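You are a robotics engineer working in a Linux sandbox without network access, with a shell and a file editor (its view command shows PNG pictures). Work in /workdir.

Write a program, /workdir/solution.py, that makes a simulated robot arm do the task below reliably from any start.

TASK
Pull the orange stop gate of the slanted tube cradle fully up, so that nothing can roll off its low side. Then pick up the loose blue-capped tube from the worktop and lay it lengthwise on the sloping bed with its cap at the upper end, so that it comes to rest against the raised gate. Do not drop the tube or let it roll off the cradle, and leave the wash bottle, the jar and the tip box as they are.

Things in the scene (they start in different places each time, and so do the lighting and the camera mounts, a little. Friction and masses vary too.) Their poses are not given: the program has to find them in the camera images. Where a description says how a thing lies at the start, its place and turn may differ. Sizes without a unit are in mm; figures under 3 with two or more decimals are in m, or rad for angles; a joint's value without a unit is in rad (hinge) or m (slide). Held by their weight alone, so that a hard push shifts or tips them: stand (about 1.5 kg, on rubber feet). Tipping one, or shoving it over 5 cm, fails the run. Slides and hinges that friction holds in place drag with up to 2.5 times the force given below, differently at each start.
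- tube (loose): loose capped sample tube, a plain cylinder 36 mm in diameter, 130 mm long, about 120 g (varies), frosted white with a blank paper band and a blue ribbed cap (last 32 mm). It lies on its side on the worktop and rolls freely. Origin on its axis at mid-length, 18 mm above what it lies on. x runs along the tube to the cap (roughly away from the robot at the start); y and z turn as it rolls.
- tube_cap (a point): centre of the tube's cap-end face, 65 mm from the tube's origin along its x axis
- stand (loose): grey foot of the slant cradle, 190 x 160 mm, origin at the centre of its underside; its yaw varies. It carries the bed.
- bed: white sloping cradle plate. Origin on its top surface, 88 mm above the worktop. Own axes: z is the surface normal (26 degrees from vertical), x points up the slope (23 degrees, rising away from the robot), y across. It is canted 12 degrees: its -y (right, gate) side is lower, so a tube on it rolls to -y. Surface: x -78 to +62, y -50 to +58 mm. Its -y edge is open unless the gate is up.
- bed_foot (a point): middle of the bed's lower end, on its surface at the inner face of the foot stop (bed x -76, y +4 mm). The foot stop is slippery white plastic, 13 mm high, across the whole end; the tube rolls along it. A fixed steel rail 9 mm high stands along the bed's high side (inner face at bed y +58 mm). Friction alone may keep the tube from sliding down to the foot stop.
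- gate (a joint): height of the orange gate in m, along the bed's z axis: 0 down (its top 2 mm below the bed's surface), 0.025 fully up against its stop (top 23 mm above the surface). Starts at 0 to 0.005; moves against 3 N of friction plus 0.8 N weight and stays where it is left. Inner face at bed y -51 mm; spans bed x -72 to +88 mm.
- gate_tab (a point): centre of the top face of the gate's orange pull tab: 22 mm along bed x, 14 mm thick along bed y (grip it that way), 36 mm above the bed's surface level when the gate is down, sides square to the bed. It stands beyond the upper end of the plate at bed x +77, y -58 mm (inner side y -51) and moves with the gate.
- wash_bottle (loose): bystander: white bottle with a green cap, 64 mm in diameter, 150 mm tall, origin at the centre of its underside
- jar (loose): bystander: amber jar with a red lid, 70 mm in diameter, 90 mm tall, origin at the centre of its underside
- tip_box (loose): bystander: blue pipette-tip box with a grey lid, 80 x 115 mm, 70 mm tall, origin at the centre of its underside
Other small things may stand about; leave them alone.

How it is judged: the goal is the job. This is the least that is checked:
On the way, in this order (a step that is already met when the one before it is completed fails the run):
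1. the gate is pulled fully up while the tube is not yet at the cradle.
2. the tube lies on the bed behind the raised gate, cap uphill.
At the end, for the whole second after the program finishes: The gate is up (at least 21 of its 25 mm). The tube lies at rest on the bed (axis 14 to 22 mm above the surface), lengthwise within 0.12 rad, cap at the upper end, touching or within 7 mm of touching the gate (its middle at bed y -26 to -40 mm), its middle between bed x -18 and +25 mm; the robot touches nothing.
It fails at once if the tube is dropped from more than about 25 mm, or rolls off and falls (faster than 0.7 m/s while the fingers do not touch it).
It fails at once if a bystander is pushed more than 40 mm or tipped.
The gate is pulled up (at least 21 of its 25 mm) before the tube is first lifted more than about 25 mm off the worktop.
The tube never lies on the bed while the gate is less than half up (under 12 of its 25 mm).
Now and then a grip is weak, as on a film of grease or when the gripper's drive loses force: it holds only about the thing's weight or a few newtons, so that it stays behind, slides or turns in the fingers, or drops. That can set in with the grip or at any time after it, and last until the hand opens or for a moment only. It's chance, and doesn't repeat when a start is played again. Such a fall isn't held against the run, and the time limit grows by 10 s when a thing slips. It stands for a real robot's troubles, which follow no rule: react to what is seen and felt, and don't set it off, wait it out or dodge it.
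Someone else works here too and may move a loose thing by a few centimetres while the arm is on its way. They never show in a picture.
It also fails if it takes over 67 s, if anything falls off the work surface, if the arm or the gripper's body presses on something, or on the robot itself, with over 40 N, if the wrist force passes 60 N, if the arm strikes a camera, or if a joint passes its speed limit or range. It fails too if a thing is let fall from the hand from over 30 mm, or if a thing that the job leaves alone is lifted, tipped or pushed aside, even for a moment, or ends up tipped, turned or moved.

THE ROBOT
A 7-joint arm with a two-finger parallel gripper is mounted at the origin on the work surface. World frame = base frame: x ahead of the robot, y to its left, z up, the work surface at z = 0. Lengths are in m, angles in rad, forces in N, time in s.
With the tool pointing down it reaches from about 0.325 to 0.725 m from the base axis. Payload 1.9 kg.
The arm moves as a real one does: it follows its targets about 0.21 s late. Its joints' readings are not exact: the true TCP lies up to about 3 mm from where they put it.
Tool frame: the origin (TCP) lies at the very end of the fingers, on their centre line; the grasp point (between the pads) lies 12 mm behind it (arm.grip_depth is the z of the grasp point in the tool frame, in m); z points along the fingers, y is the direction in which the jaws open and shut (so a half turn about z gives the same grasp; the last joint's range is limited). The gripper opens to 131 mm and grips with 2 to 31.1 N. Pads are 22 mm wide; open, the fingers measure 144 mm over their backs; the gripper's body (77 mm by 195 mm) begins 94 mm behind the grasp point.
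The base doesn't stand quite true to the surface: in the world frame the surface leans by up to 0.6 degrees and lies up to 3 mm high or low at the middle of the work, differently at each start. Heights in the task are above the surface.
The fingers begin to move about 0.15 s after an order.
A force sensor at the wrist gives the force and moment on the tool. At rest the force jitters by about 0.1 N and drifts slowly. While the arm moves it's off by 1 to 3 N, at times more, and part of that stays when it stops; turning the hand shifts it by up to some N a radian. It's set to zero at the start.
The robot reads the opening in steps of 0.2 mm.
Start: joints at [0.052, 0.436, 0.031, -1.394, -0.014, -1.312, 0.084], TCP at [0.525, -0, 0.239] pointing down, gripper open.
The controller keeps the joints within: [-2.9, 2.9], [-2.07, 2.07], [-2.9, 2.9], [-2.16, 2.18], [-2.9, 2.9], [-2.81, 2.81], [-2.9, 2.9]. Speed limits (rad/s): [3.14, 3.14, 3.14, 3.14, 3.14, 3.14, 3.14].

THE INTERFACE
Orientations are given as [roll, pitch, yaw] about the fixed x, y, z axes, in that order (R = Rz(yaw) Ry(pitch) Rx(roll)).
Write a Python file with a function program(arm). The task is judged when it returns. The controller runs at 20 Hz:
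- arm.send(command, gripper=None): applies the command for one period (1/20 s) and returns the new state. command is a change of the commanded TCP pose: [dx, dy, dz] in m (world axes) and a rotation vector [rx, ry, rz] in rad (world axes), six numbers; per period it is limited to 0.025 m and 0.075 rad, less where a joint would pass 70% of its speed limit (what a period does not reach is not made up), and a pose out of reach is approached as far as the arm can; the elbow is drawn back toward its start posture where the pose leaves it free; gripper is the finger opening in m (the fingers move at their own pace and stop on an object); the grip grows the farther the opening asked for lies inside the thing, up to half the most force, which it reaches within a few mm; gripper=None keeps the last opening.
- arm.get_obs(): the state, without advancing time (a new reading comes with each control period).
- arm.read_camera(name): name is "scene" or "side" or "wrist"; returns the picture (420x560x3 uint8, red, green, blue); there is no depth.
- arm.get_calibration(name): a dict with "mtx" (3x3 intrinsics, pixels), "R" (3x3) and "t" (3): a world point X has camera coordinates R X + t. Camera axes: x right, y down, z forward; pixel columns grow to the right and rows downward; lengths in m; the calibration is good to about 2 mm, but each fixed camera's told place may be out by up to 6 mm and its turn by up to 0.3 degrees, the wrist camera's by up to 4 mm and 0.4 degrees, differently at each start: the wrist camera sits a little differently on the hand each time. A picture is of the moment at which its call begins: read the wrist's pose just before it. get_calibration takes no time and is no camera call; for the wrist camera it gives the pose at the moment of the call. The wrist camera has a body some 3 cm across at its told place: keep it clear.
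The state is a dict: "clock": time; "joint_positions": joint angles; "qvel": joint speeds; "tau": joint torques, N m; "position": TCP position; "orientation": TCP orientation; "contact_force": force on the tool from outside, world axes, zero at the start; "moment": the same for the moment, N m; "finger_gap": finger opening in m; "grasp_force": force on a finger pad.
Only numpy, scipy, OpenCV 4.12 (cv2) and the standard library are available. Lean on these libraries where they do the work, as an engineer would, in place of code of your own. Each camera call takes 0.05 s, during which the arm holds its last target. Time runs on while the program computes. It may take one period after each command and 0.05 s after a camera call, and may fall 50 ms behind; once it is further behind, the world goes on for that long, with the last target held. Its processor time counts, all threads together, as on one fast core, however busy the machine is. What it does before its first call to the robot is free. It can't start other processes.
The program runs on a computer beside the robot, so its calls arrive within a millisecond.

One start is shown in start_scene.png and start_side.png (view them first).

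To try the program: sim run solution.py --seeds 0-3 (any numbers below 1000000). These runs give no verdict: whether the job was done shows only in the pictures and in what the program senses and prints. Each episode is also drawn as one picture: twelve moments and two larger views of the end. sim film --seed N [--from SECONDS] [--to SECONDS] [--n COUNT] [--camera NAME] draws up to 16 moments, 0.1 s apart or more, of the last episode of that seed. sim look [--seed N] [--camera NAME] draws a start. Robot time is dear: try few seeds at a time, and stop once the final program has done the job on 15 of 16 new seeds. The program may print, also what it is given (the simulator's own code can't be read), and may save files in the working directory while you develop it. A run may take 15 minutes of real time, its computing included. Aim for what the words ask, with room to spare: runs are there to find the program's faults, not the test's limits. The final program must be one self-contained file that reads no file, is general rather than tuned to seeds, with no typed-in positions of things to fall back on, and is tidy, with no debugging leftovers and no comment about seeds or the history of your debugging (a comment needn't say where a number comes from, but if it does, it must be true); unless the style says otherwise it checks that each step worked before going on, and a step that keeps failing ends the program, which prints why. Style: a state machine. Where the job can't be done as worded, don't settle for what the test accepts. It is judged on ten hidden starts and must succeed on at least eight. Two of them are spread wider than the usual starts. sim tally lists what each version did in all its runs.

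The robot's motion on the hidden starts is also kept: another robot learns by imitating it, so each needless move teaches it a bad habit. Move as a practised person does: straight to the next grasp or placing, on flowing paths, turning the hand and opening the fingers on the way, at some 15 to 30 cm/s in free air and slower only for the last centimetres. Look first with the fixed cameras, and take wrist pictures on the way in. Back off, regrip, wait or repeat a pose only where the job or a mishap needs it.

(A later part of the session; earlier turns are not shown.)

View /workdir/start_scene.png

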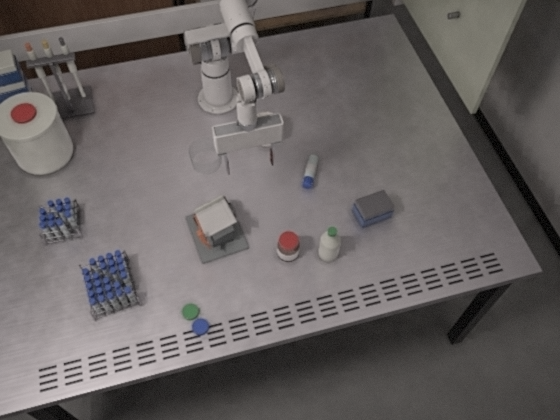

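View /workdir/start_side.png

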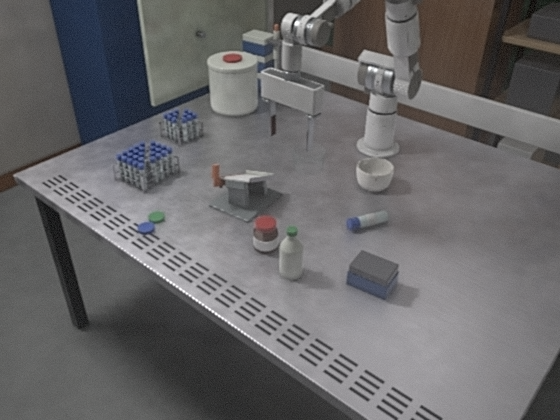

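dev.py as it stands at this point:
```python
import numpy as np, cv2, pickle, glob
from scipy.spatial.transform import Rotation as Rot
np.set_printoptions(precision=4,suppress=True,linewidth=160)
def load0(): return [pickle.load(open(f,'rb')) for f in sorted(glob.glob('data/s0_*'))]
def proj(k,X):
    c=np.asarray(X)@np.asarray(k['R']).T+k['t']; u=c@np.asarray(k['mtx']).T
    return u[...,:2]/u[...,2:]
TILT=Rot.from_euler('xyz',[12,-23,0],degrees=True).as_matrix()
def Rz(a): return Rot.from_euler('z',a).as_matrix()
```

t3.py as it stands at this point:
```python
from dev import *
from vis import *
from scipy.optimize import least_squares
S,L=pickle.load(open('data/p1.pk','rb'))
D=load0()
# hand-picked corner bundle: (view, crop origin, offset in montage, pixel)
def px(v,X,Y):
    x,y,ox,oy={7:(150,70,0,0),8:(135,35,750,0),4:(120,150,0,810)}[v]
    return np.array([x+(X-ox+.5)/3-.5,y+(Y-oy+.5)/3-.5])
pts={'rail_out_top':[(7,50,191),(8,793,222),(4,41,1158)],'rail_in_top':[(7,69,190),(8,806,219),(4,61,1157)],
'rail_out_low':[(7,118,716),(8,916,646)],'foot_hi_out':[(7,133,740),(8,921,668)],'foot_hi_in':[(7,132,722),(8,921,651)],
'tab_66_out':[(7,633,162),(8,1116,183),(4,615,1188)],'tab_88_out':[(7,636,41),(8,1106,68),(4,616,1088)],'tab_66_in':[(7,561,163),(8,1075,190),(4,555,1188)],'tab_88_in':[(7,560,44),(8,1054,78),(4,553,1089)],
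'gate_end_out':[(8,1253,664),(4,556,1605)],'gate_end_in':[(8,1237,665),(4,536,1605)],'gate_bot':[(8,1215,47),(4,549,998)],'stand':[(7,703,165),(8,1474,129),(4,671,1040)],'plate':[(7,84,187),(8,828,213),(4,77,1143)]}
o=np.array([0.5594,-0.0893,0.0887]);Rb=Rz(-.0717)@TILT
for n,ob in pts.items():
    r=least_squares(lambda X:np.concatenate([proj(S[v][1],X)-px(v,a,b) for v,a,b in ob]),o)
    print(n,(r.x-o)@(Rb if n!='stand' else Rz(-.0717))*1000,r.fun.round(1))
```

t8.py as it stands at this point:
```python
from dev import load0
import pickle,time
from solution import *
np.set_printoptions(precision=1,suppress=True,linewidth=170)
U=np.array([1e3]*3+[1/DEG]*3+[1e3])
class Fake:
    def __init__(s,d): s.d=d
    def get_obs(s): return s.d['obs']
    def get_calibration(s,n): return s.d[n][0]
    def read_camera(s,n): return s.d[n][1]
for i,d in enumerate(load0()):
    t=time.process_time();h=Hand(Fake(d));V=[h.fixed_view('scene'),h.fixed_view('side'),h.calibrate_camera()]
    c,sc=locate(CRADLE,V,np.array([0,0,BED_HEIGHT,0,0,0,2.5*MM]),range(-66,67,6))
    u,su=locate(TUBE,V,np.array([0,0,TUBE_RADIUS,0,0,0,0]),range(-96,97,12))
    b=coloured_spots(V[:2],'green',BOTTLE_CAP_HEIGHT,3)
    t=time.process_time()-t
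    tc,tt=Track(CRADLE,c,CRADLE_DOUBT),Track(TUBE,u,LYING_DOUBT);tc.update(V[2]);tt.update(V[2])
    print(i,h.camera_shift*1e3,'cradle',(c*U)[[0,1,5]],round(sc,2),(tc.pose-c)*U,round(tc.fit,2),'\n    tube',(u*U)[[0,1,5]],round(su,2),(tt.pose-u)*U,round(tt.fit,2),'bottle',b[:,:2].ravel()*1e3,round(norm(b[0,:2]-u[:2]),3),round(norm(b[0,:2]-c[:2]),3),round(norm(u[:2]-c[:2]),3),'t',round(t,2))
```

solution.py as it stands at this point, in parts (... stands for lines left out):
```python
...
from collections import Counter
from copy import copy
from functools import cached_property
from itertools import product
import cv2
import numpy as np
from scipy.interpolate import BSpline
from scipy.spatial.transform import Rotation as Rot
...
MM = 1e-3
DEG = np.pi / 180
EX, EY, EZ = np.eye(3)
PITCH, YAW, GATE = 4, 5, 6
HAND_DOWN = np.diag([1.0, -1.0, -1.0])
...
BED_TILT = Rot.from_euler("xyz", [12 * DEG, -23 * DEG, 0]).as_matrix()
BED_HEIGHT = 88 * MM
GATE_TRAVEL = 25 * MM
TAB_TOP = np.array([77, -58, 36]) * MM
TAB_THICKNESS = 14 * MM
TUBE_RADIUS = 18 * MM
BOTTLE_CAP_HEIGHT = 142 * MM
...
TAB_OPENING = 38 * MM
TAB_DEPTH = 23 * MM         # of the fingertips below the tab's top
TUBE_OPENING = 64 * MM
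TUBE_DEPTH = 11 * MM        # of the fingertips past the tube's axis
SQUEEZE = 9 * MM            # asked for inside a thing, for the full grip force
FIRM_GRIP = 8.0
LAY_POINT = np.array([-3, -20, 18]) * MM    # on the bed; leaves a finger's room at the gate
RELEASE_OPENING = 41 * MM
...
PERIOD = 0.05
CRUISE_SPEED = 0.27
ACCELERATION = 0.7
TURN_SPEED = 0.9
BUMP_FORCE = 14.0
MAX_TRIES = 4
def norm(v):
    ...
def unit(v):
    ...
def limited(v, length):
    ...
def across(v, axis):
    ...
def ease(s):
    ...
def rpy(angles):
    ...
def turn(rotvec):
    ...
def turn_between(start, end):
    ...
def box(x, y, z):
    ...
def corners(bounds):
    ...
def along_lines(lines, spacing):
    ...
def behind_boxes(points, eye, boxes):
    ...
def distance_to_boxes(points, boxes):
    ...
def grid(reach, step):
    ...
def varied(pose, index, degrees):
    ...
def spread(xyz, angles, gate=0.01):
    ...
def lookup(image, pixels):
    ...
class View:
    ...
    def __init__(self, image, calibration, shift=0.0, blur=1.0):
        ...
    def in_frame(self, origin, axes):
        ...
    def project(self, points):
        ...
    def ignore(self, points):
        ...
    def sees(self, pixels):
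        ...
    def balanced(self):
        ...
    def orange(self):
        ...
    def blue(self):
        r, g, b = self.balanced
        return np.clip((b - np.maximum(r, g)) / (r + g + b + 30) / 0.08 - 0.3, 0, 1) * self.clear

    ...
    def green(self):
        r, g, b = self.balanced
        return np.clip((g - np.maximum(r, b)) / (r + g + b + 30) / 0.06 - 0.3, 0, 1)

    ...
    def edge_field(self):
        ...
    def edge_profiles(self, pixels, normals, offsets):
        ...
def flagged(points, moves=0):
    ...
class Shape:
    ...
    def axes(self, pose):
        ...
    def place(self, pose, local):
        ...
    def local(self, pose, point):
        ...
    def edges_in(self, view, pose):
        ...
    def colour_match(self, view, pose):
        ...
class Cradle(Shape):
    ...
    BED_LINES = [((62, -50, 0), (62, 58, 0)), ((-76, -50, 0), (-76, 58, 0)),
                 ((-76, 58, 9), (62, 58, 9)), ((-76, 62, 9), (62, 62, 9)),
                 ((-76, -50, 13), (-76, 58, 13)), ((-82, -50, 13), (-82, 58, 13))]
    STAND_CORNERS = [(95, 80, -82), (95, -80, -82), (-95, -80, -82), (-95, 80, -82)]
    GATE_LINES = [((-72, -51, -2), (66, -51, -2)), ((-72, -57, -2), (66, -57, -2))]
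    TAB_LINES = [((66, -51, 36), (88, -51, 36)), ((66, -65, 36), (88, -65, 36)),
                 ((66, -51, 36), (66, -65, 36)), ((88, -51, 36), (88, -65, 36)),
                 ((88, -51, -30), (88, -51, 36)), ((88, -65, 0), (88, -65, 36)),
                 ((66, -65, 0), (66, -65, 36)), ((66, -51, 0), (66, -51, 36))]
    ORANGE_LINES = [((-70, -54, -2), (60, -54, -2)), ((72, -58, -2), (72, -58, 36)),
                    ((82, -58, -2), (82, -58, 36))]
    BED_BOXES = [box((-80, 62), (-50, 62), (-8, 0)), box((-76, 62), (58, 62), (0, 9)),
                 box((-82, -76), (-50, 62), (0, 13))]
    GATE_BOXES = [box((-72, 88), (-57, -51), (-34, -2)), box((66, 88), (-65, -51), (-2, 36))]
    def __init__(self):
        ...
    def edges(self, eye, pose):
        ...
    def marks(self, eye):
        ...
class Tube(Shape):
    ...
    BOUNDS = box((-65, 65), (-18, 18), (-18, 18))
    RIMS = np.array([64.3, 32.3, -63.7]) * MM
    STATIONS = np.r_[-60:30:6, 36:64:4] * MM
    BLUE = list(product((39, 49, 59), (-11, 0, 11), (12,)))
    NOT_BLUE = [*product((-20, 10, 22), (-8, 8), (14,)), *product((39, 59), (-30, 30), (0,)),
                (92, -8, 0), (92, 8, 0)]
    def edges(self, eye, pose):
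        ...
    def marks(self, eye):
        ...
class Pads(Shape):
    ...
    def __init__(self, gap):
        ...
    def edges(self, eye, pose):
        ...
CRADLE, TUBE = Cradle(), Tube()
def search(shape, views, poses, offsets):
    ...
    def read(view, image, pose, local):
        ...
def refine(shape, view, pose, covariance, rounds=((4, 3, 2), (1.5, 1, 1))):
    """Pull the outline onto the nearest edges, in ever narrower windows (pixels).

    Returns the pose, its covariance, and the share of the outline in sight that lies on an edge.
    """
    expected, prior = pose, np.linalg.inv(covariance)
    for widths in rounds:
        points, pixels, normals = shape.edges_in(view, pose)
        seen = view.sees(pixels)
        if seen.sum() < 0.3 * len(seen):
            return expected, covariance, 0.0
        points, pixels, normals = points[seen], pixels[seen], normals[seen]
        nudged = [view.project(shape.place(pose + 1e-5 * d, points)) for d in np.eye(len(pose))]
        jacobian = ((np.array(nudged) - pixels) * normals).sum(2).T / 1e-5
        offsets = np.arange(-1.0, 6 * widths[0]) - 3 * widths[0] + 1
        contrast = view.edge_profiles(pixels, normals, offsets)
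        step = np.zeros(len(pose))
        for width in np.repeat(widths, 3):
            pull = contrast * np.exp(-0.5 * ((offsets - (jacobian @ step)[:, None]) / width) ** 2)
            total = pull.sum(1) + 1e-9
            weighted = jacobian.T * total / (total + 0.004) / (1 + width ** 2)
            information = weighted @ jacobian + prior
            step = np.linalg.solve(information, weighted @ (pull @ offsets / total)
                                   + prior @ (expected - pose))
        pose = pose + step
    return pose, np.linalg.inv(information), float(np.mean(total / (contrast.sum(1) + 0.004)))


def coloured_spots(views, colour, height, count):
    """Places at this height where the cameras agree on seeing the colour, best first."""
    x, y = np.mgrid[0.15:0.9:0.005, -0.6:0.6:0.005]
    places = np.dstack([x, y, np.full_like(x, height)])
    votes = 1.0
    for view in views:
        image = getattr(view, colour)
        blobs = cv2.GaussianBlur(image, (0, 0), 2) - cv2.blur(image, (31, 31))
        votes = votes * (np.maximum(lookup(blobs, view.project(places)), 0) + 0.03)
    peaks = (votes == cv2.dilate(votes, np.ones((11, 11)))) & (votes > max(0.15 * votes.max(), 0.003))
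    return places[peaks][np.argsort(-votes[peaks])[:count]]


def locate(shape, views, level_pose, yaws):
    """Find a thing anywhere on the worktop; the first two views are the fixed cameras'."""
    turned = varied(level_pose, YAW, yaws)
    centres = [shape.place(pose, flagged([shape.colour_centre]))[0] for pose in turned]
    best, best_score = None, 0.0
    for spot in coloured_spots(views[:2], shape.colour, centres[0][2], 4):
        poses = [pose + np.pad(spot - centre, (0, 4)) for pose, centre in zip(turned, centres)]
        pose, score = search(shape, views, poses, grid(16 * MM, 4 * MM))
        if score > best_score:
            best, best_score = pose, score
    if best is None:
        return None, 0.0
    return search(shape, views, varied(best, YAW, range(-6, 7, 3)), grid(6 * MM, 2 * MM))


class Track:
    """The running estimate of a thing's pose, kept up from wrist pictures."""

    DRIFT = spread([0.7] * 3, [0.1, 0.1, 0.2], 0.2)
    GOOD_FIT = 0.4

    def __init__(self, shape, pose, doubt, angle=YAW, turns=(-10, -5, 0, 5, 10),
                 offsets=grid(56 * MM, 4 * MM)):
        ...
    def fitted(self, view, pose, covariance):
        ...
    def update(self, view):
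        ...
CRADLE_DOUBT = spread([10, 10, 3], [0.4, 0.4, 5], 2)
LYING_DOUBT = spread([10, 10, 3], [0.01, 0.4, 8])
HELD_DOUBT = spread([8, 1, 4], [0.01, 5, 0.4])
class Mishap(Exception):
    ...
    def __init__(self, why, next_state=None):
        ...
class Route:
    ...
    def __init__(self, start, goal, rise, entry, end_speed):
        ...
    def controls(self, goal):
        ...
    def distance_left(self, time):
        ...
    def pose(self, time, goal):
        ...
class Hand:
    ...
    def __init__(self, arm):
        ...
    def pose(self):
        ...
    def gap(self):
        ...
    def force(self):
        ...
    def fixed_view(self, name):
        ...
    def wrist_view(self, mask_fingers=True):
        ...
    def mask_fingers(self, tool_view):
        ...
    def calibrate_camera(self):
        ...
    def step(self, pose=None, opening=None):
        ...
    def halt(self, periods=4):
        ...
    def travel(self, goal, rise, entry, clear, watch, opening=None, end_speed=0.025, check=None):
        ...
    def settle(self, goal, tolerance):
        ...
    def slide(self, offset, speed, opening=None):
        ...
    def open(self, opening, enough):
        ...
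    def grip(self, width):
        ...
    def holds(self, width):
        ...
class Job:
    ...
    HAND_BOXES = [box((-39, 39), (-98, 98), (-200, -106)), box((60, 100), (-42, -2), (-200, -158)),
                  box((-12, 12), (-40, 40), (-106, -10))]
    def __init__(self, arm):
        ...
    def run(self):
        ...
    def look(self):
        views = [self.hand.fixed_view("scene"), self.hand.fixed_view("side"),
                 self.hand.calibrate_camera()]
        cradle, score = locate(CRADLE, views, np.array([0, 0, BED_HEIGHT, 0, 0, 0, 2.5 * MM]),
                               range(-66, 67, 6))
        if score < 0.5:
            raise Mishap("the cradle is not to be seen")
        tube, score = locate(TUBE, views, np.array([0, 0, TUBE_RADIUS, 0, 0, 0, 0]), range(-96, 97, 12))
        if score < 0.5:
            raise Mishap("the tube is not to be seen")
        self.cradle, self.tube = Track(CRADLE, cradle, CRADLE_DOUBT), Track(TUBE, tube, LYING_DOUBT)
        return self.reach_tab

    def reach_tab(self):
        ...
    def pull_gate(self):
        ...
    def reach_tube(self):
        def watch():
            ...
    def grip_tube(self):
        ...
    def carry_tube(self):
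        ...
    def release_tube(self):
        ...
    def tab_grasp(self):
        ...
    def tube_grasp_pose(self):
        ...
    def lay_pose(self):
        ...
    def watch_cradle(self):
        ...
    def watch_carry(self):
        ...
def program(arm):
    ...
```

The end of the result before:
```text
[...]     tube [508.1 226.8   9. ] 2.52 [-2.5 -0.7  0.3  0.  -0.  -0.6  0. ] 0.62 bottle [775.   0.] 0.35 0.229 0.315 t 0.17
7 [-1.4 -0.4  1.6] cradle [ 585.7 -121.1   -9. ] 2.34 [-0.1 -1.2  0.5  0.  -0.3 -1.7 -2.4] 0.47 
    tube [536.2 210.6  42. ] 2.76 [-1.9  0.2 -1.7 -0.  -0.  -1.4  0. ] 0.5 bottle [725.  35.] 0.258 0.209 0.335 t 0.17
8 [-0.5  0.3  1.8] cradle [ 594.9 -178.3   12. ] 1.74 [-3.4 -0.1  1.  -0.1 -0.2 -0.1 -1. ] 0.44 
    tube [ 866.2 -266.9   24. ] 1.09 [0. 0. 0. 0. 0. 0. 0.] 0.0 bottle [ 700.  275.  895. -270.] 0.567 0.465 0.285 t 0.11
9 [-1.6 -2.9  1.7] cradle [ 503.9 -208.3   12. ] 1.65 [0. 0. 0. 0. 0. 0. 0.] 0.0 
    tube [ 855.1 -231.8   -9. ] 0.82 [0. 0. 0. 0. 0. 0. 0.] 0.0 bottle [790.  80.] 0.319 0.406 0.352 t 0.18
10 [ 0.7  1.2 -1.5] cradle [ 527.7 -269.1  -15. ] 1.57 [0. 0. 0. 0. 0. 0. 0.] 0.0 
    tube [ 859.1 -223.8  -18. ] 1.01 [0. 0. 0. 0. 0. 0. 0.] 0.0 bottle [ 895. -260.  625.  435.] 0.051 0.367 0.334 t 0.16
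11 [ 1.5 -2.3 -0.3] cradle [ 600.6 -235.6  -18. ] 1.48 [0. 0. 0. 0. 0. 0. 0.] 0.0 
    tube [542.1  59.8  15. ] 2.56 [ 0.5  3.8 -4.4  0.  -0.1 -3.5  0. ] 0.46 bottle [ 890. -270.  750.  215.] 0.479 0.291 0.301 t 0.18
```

```bash
cd /workdir; cat > t9.py <<'E'
from dev import load0
from solution import *
D=load0();out=[]
for i in (8,9,10,11):
    r=[]
    for c in('scene','side'):
        v=View(D[i][c][1],D[i][c][0]);m=(np.dstack([v.orange,v.green,v.blue])*255).astype(np.uint8)
        r+=[x[130:340,170:450] for x in (v.image,m)]
    out.append(np.hstack(r))
cv2.imwrite('m.png',cv2.resize(np.vstack(out)[...,::-1],None,fx=1.6,fy=1.6))
E
python3 t9.py
```

View /workdir/m.png

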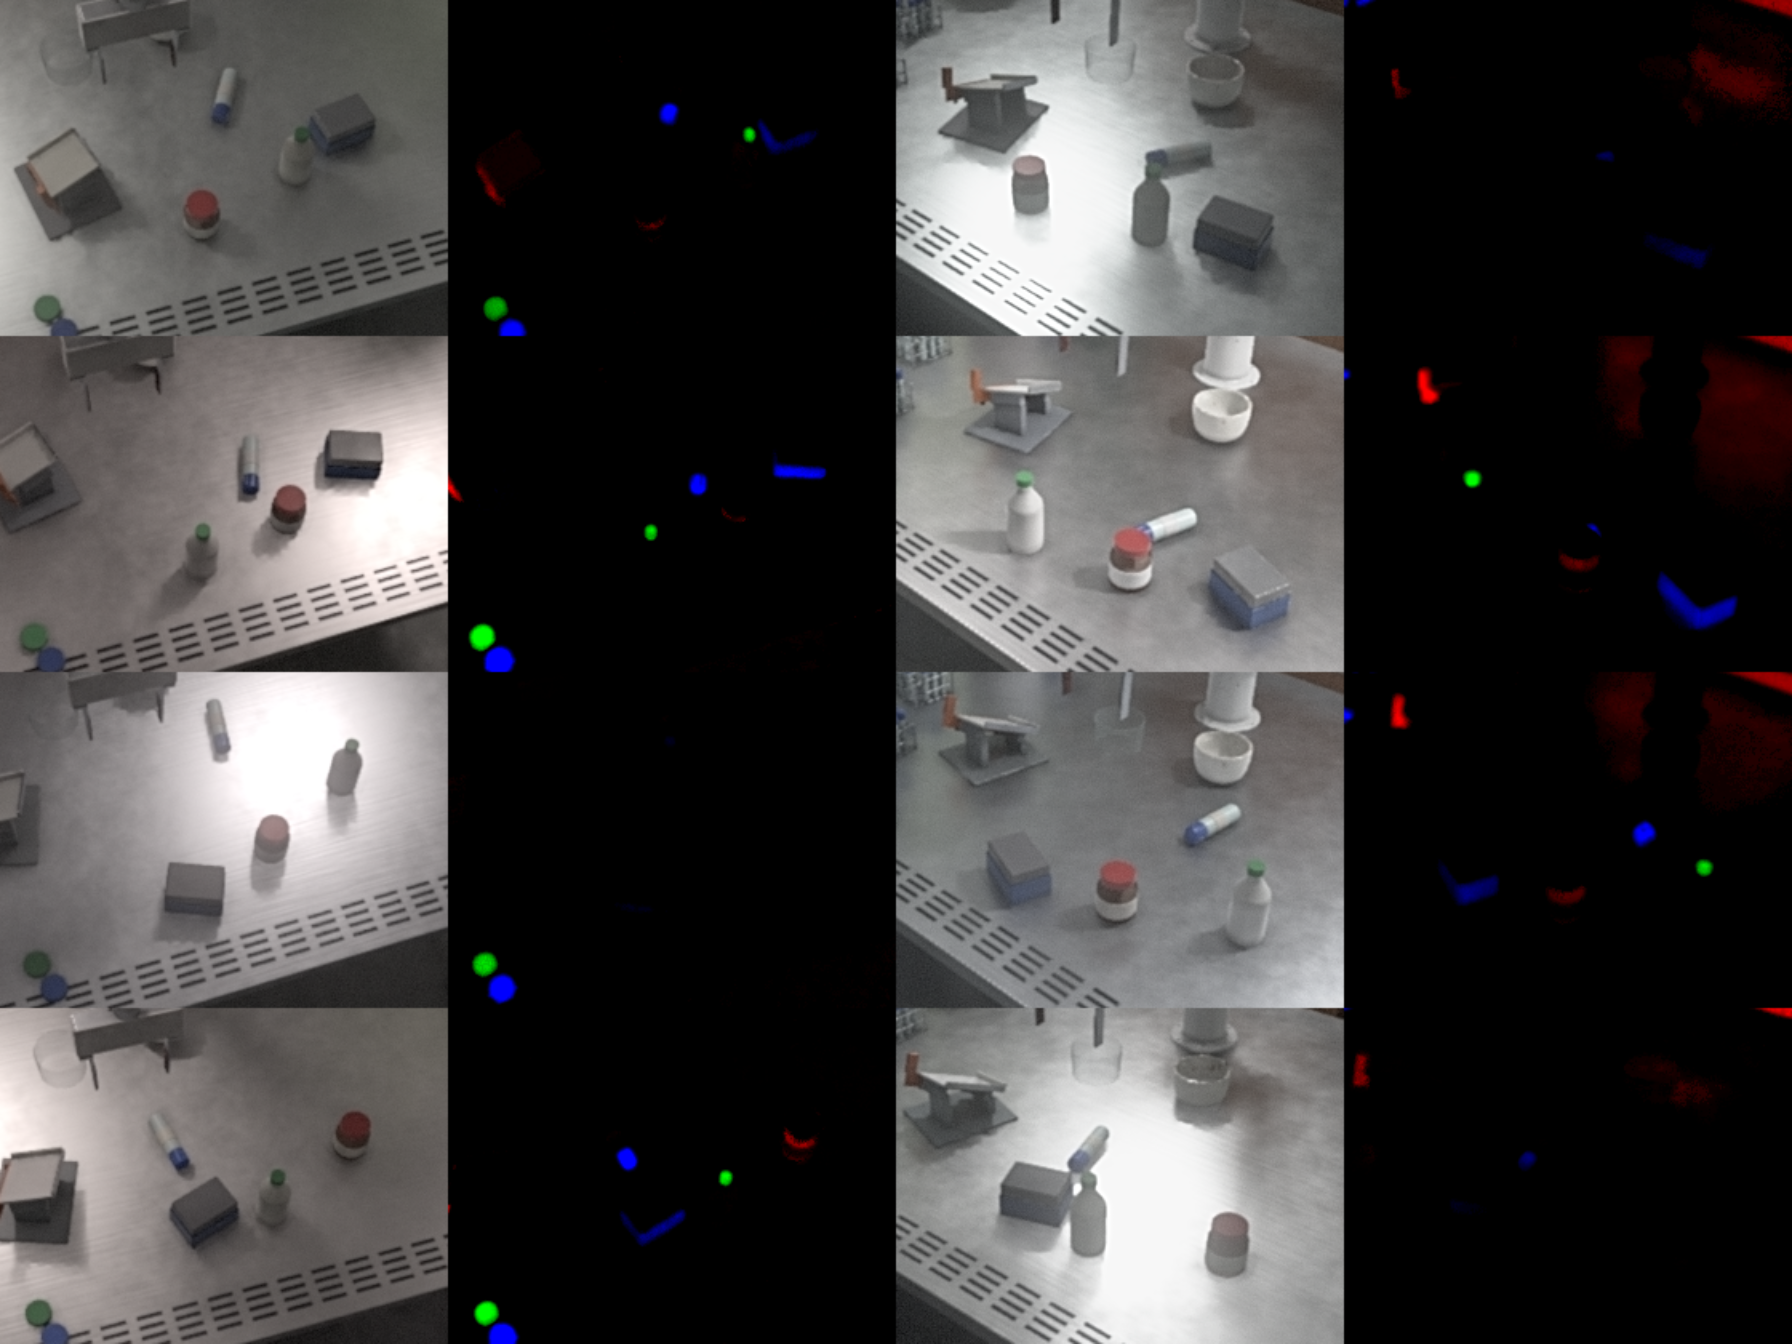

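```bash
cd /workdir; python3 - <<'E'
s=open('solution.py').read()
a=s.index('def coloured_spots');b=s.index('class Track')
s=s[:a]+'''def coloured_spots(views, colour, height, count):
    """Places at this height where the cameras see a spot of the colour, best first."""
    x, y = np.mgrid[0.15:0.85:0.005, -0.6:0.6:0.005]
    places = np.dstack([x, y, np.full_like(x, height)])
    votes = np.zeros(x.shape)
    for view in views:
        image, around = getattr(view, colour), int(30 * view.blur ** 2)
        spots = cv2.GaussianBlur(image, (0, 0), 2 * view.blur) - cv2.blur(image, (around, around))
        votes += np.sqrt(np.maximum(lookup(spots, view.project(places)) - 0.02, 0))
    votes[np.hypot(x, y) > 0.86] = 0
    peaks = (votes == cv2.dilate(votes, np.ones((13, 13)))) & (votes > max(0.35 * votes.max(), 0.2))
    return places[peaks][np.argsort(-votes[peaks])[:count]]


def locate(shape, views, level_pose, yaws, spots):
    """Find a thing anywhere on the worktop by trying it at the best spots of its colour."""
    turned = varied(level_pose, YAW, yaws)
    centres = [shape.place(pose, flagged([shape.colour_centre]))[0] for pose in turned]
    best, best_score = None, 0.0
    for spot in coloured_spots(views, shape.colour, centres[0][2], spots):
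        poses = [pose + np.pad(spot - centre, (0, 4)) for pose, centre in zip(turned, centres)]
        pose, score = search(shape, views, poses, grid(20 * MM, 4 * MM))
        if score > best_score:
            best, best_score = pose, score
    if best is None:
        return None, 0.0
    return search(shape, views, varied(best, YAW, range(-6, 7, 3)), grid(6 * MM, 2 * MM))


'''+s[b:]
s=s.replace("/ 0.08 - 0.3, 0, 1)","/ 0.07 - 0.1, 0, 1)").replace("/ 0.06 - 0.3, 0, 1)","/ 0.05 - 0.1, 0, 1)")
s=s.replace("range(-66, 67, 6))","range(-66, 67, 6), 3)").replace("range(-96, 97, 12))","range(-96, 97, 12), 6)")
open('solution.py','w').write(s)
E
sed -i 's/range(-66,67,6))/range(-66,67,6),3)/; s/range(-96,97,12))/range(-96,97,12),6)/' t8.py; python3 t8.py
cat > t10.py <<'E'
from dev import *
from solution import *
S,L=pickle.load(open('data/p1.pk','rb'))
class Fake:
    def __init__(s,d): s.d=d
    def get_obs(s): return s.d[0]
    def get_calibration(s,n): return s.d[1]
    def read_camera(s,n): return s.d[2]
U=np.array([1e3]*3+[1/DEG]*3+[1e3]);np.set_printoptions(precision=2)
rng=np.random.default_rng(0)
for shape,p0,dbt in((CRADLE,np.array([.5614,-.0833,.088,0,0,-6*DEG,.0025]),CRADLE_DOUBT),(TUBE,np.array([.508,.2268,.018,0,0,9*DEG,0]),LYING_DOUBT)):
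  tr=Track(shape,p0,dbt)
  for s in S:
    h=Hand(Fake(s));h.camera_shift=np.array([-1.5,-2.5,3.3])*MM;v,_=h.wrist_view();ok=tr.update(v)
    bad=[]
    for j in range(60):
        p=tr.pose+np.r_[rng.normal(0,.01,2),0,0,0,rng.normal(0,.05),0];q,_,f=refine(shape,v,p,dbt)
        if norm(q[:3]-tr.pose[:3])>.004: bad.append((f,f*(shape.colour_match(v,q)>.5)))
    print(ok,tr.pose*U,round(tr.fit,2),round(shape.colour_match(v,tr.pose),2),len(bad),np.percentile(bad,[50,90,100],axis=0).T.ravel() if bad else '')
E
python3 t10.py
```

```text
0 [ 0.6 -2.5  1.4] cradle [ 495.6 -129.6  -18. ] 2.27 [ 0.5 -0.7  1.6  0.2 -0.1 -0.9 -1.7] 0.47 
    tube [584. 241.   3.] 2.71 [ 0.3  1.2  1.4  0.  -0.  -1.4  0. ] 0.65 bottle [745. 230.] 0.161 0.438 0.381 t 0.18
1 [-0.1  1.4  1.1] cradle [612.8 -47.   18. ] 2.3 [-8.   1.7  1.6  0.  -0.   0.2  2.9] 0.49 
    tube [512.1 172.2 -15. ] 3.23 [-2.  -0.4 -1.3  0.  -0.1 -2.1  0. ] 0.58 bottle [775.  75.] 0.28 0.203 0.241 t 0.18
2 [-1.7 -1.4  2. ] cradle [ 486.9 -152.     3. ] 2.2 [0. 0. 0. 0. 0. 0. 0.] 0.0 
    tube [392.2 227.1  24. ] 2.62 [-3.  -2.2 -1.3  0.   0.   0.   0. ] 0.68 bottle [665. 450.] 0.352 0.628 0.391 t 0.18
3 [ 1.5 -1.8  0.3] cradle [ 479.7 -244.1  -15. ] 1.35 [0. 0. 0. 0. 0. 0. 0.] 0.0 
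    tube [531.4 186.8 -36. ] 2.33 [-6.6 -6.1 -3.3  0.  -0.1  4.7  0. ] 0.58 bottle [755. 260.] 0.235 0.574 0.434 t 0.17
4 [-4.1 -2.2 -1.1] cradle [ 630.4 -159.3   -9. ] 1.88 [-5.3 -0.1 -2.6 -0.1  0.   0.6 -0.9] 0.48 
    tube [590.2 253.4 -54. ] 3.12 [ 2.3  2.1 -3.1  0.  -0.2  0.6  0. ] 0.61 bottle [620. 450.] 0.199 0.609 0.415 t 0.23
5 [-2.5 -1.2 -4.2] cradle [ 533.7 -153.1  -18. ] 1.78 [ 0.9 -1.2  3.3  0.1 -0.   1.8 -1.1] 0.4 
    tube [496.4 326.2  36. ] 1.88 [0. 0. 0. 0. 0. 0. 0.] 0.0 bottle [770. 245.] 0.285 0.463 0.481 t 0.25
6 [-1.5 -2.5  3.3] cradle [560.4 -83.3  -6. ] 2.76 [-1.9  0.1  2.4  0.1  0.3  1.1  0.9] 0.43 
    tube [507.1 226.8   9. ] 2.81 [-1.5 -0.7  0.3  0.  -0.  -0.5  0. ] 0.62 bottle [775.   0.] 0.351 0.23 0.315 t 0.21
7 [-1.4 -0.4  1.6] cradle [ 586.7 -121.1   -9. ] 2.32 [-1.1 -1.1  0.5  0.  -0.3 -1.7 -2.2] 0.47 
    tube [536.2 210.6  42. ] 2.76 [-1.9  0.2 -1.7 -0.  -0.  -1.4  0. ] 0.5 bottle [725.  35.] 0.258 0.209 0.335 t 0.22
8 [-0.5  0.3  1.8] cradle [ 594.9 -178.3   12. ] 1.74 [-3.4 -0.1  1.  -0.1 -0.2 -0.1 -1. ] 0.44 
    tube [475.2 195.9 -30. ] 2.22 [-2.9  0.9 -2.9  0.  -0.2 -0.2  0. ] 0.63 bottle [695. 275.] 0.234 0.464 0.393 t 0.25
9 [-1.6 -2.9  1.7] cradle [ 503.9 -208.3   12. ] 1.65 [0. 0. 0. 0. 0. 0. 0.] 0.0 
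    tube [601.1 242.2 -18. ] 2.4 [-0.1  0.6 -3.3  0.  -0.1 -0.9  0. ] 0.62 bottle [790.  80.] 0.249 0.406 0.461 t 0.21
10 [ 0.7  1.2 -1.5] cradle [ 527.7 -269.1  -15. ] 1.57 [0. 0. 0. 0. 0. 0. 0.] 0.0 
    tube [418.1 234.2  -9. ] 2.67 [ 0.1 -0.9 -0.8 -0.  -0.1  1.1  0. ] 0.66 bottle [630. 440.] 0.295 0.716 0.515 t 0.2
11 [ 1.5 -2.3 -0.3] cradle [ 600.6 -235.6  -18. ] 1.48 [0. 0. 0. 0. 0. 0. 0.] 0.0 
    tube [542.1  59.8  15. ] 2.64 [ 0.5  3.8 -4.4  0.  -0.1 -3.5  0. ] 0.46 bottle [755. 215.] 0.263 0.476 0.301 t 0.24
True [558.43 -83.45  90.21   0.11   0.34  -4.87   3.49] 0.42 1.0 28 [0.28 0.37 0.4  0.28 0.37 0.4 ]
True [558.33 -83.28  90.59   0.04   0.41  -4.94   3.54] 0.44 1.0 30 [0.28 0.36 0.47 0.26 0.36 0.47]
True [557.74 -83.64  89.9   -0.09   0.4   -4.82   3.6 ] 0.52 0.99 20 [0.24 0.38 0.38 0.   0.38 0.38]
True [557.69 -83.47  89.58  -0.2    0.41  -4.8    3.63] 0.5 0.95 22 [0.27 0.35 0.39 0.   0.35 0.39]
True [557.53 -83.71  89.85  -0.27   0.45  -4.81   3.66] 0.54 0.96 23 [0.27 0.38 0.4  0.   0.38 0.4 ]
True [557.49 -83.57  89.71  -0.26   0.48  -4.88   3.65] 0.53 0.97 34 [0.31 0.41 0.42 0.   0.4  0.42]
True [557.64 -83.56  89.74  -0.2    0.51  -4.99   3.7 ] 0.53 0.99 27 [0.34 0.39 0.43 0.33 0.39 0.43]
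True [557.55 -83.37  89.6   -0.2    0.51  -5.15   3.65] 0.5 1.0 31 [0.34 0.38 0.41 0.24 0.37 0.38]
True [558.27 -82.    89.86  -0.19   0.51  -5.06   3.81] 0.54 0.99 15 [0.29 0.36 0.41 0.27 0.34 0.37]
True [557.86 -82.6   89.79  -0.22   0.5   -4.91   3.88] 0.49 1.0 41 [0.31 0.39 0.4  0.27 0.39 0.4 ]
False [557.86 -82.6   89.79  -0.22   0.5   -4.91   3.88] 0.49 0.28 28 [0.29 0.42 0.46 0.   0.   0.  ]
False [557.86 -82.6   89.79  -0.22   0.5   -4.91   3.88] 0.49 0.0 32 [0.26 0.44 0.46 0.   0.   0.  ]
False [557.86 -82.6   89.79  -0.22   0.5   -4.91   3.88] 0.49 0.0 56 [0. 0. 0. 0. 0. 0.]
True [505.58 226.01  18.53   0.    -0.03   8.31   0.  ] 0.63 0.99 11 [0.33 0.45 0.48 0.   0.   0.33]
True [505.4  225.86  18.76   0.    -0.05   8.4    0.  ] 0.66 0.98 14 [0.41 0.47 0.48 0.   0.38 0.38]
True [505.28 225.54  18.14   0.    -0.03   8.39   0.  ] 0.71 0.96 9 [0.4  0.49 0.54 0.   0.41 0.42]
True [505.24 225.22  18.32   0.     0.     8.31   0.  ] 0.72 0.95 14 [0.55 0.61 0.63 0.   0.28 0.52]
False [505.24 225.22  18.32   0.     0.     8.31   0.  ] 0.72 -0.12 55 [0. 0. 0. 0. 0. 0.]
False [505.24 225.22  18.32   0.     0.     8.31   0.  ] 0.72 -0.07 59 [0.   0.4  0.67 0.   0.39 0.67]
True [504.98 224.96  18.43   0.     0.01   8.23   0.  ] 0.72 0.94 15 [0.44 0.51 0.54 0.   0.5  0.54]
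True [505.05 224.67  19.08   0.    -0.01   8.16   0.  ] 0.72 0.94 8 [0.47 0.5  0.5  0.   0.   0.  ]
True [505.46 224.67  20.12   0.    -0.04   8.16   0.  ] 0.71 0.87 7 [0.43 0.5  0.5  0.   0.   0.  ]
True [505.62 224.74  20.23   0.    -0.06   8.1    0.  ] 0.7 0.93 10 [0.46 0.51 0.51 0.   0.   0.  ]
True [506.29 224.64  20.04   0.     0.01   8.39   0.  ] 0.55 1.0 25 [0.33 0.36 0.39 0.   0.34 0.36]
True [506.61 224.45  19.61   0.    -0.01   8.6    0.  ] 0.57 1.0 23 [0.31 0.35 0.38 0.   0.33 0.36]
True [507.33 223.53  19.45   0.     0.06   8.99   0.  ] 0.62 1.0 32 [0.25 0.44 0.5  0.   0.44 0.5 ]
```

```bash
cd /workdir; python3 - <<'E'
s=open('solution.py').read()
s=s.replace('''    return pose, np.linalg.inv(information), float(np.mean(total / (contrast.sum(1) + 0.004)))''','''    off_edge = pull @ offsets / total - jacobian @ step
    on_edge = total / (total + 0.001) * np.exp(-0.5 * (off_edge / 0.7) ** 2)
    return pose, np.linalg.inv(information), float(on_edge.mean())''')
open('solution.py','w').write(s)
E
python3 t10.py | cut -c1-150;  python3 t8.py | grep cradle
```

```text
True [558.43 -83.45  90.21   0.11   0.34  -4.87   3.49] 0.84 1.0 28 [0.6  0.7  0.75 0.6  0.7  0.75]
True [558.33 -83.28  90.59   0.04   0.41  -4.94   3.54] 0.81 1.0 30 [0.57 0.67 0.78 0.57 0.67 0.78]
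True [557.74 -83.64  89.9   -0.09   0.4   -4.82   3.6 ] 0.9 0.99 20 [0.45 0.72 0.74 0.   0.72 0.74]
True [557.69 -83.47  89.58  -0.2    0.41  -4.8    3.63] 0.86 0.95 22 [0.52 0.63 0.67 0.   0.63 0.67]
True [557.53 -83.71  89.85  -0.27   0.45  -4.81   3.66] 0.88 0.96 23 [0.49 0.61 0.75 0.   0.61 0.75]
True [557.49 -83.57  89.71  -0.26   0.48  -4.88   3.65] 0.86 0.97 34 [0.55 0.7  0.75 0.   0.7  0.75]
True [557.64 -83.56  89.74  -0.2    0.51  -4.99   3.7 ] 0.86 0.99 27 [0.58 0.65 0.67 0.56 0.65 0.67]
True [557.55 -83.37  89.6   -0.2    0.51  -5.15   3.65] 0.85 1.0 31 [0.58 0.7  0.73 0.49 0.66 0.7 ]
True [558.27 -82.    89.86  -0.19   0.51  -5.06   3.81] 0.87 0.99 15 [0.57 0.61 0.64 0.51 0.61 0.64]
True [557.86 -82.6   89.79  -0.22   0.5   -4.91   3.88] 0.85 1.0 41 [0.56 0.72 0.73 0.51 0.72 0.73]
False [557.86 -82.6   89.79  -0.22   0.5   -4.91   3.88] 0.85 0.28 28 [0.52 0.79 0.87 0.   0.   0.  ]
False [557.86 -82.6   89.79  -0.22   0.5   -4.91   3.88] 0.85 0.0 32 [0.43 0.81 0.83 0.   0.   0.  ]
False [557.86 -82.6   89.79  -0.22   0.5   -4.91   3.88] 0.85 0.0 56 [0. 0. 0. 0. 0. 0.]
True [505.58 226.01  18.53   0.    -0.03   8.31   0.  ] 0.9 0.99 11 [0.61 0.66 0.67 0.   0.   0.63]
True [505.4  225.86  18.76   0.    -0.05   8.4    0.  ] 0.89 0.98 14 [0.62 0.64 0.65 0.   0.64 0.64]
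True [505.28 225.54  18.14   0.    -0.03   8.39   0.  ] 0.91 0.96 9 [0.55 0.68 0.71 0.   0.63 0.67]
True [505.24 225.22  18.32   0.     0.     8.31   0.  ] 0.89 0.95 14 [0.73 0.76 0.76 0.   0.39 0.72]
False [505.24 225.22  18.32   0.     0.     8.31   0.  ] 0.89 -0.12 55 [0. 0. 0. 0. 0. 0.]
True [508.14 220.48  18.93   0.     0.04  -1.7    0.  ] 0.59 0.64 36 [0.   0.6  0.92 0.   0.26 0.92]
True [506.85 219.62  19.18   0.     0.07  -1.21   0.  ] 0.66 0.77 53 [0.92 0.94 0.95 0.92 0.94 0.95]
True [505.16 223.49  20.05   0.     0.04   8.13   0.  ] 0.89 0.94 8 [0.61 0.66 0.67 0.   0.   0.  ]
True [505.61 223.38  20.86   0.     0.02   8.2    0.  ] 0.92 0.87 8 [0.63 0.73 0.93 0.   0.28 0.93]
True [505.72 223.91  20.88  -0.    -0.02   8.12   0.  ] 0.91 0.93 10 [0.61 0.63 0.63 0.   0.   0.  ]
True [506.36 224.42  20.39   0.     0.02   8.36   0.  ] 0.83 1.0 26 [0.62 0.65 0.67 0.   0.64 0.65]
True [506.66 224.36  19.87   0.     0.01   8.58   0.  ] 0.84 1.0 23 [0.6  0.65 0.67 0.   0.63 0.65]
True [507.35 223.54  19.52   0.     0.07   8.99   0.  ] 0.83 1.0 32 [0.52 0.7  0.72 0.   0.7  0.72]
0 [ 0.6 -2.5  1.4] cradle [ 495.6 -129.6  -18. ] 2.27 [ 0.5 -0.7  1.6  0.2 -0.1 -0.9 -1.7] 0.9 
1 [-0.1  1.4  1.1] cradle [612.8 -47.   18. ] 2.3 [-8.   1.7  1.6  0.  -0.   0.2  2.9] 0.85 
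2 [-1.7 -1.4  2. ] cradle [ 486.9 -152.     3. ] 2.2 [-1.5 -2.5 -1.7  0.2  0.3  0.3 -2.6] 0.77 
3 [ 1.5 -1.8  0.3] cradle [ 479.7 -244.1  -15. ] 1.35 [0. 0. 0. 0. 0. 0. 0.] 0.0 
4 [-4.1 -2.2 -1.1] cradle [ 630.4 -159.3   -9. ] 1.88 [-5.3 -0.1 -2.6 -0.1  0.   0.6 -0.9] 0.77 
5 [-2.5 -1.2 -4.2] cradle [ 533.7 -153.1  -18. ] 1.78 [ 0.9 -1.2  3.3  0.1 -0.   1.8 -1.1] 0.66 
6 [-1.5 -2.5  3.3] cradle [560.4 -83.3  -6. ] 2.76 [-1.9  0.1  2.4  0.1  0.3  1.1  0.9] 0.83 
7 [-1.4 -0.4  1.6] cradle [ 586.7 -121.1   -9. ] 2.32 [-1.1 -1.1  0.5  0.  -0.3 -1.7 -2.2] 0.83 
8 [-0.5  0.3  1.8] cradle [ 594.9 -178.3   12. ] 1.74 [-3.4 -0.1  1.  -0.1 -0.2 -0.1 -1. ] 0.8 
9 [-1.6 -2.9  1.7] cradle [ 503.9 -208.3   12. ] 1.65 [0. 0. 0. 0. 0. 0. 0.] 0.0 
10 [ 0.7  1.2 -1.5] cradle [ 527.7 -269.1  -15. ] 1.57 [0. 0. 0. 0. 0. 0. 0.] 0.0 
11 [ 1.5 -2.3 -0.3] cradle [ 600.6 -235.6  -18. ] 1.48 [0. 0. 0. 0. 0. 0. 0.] 0.0
```

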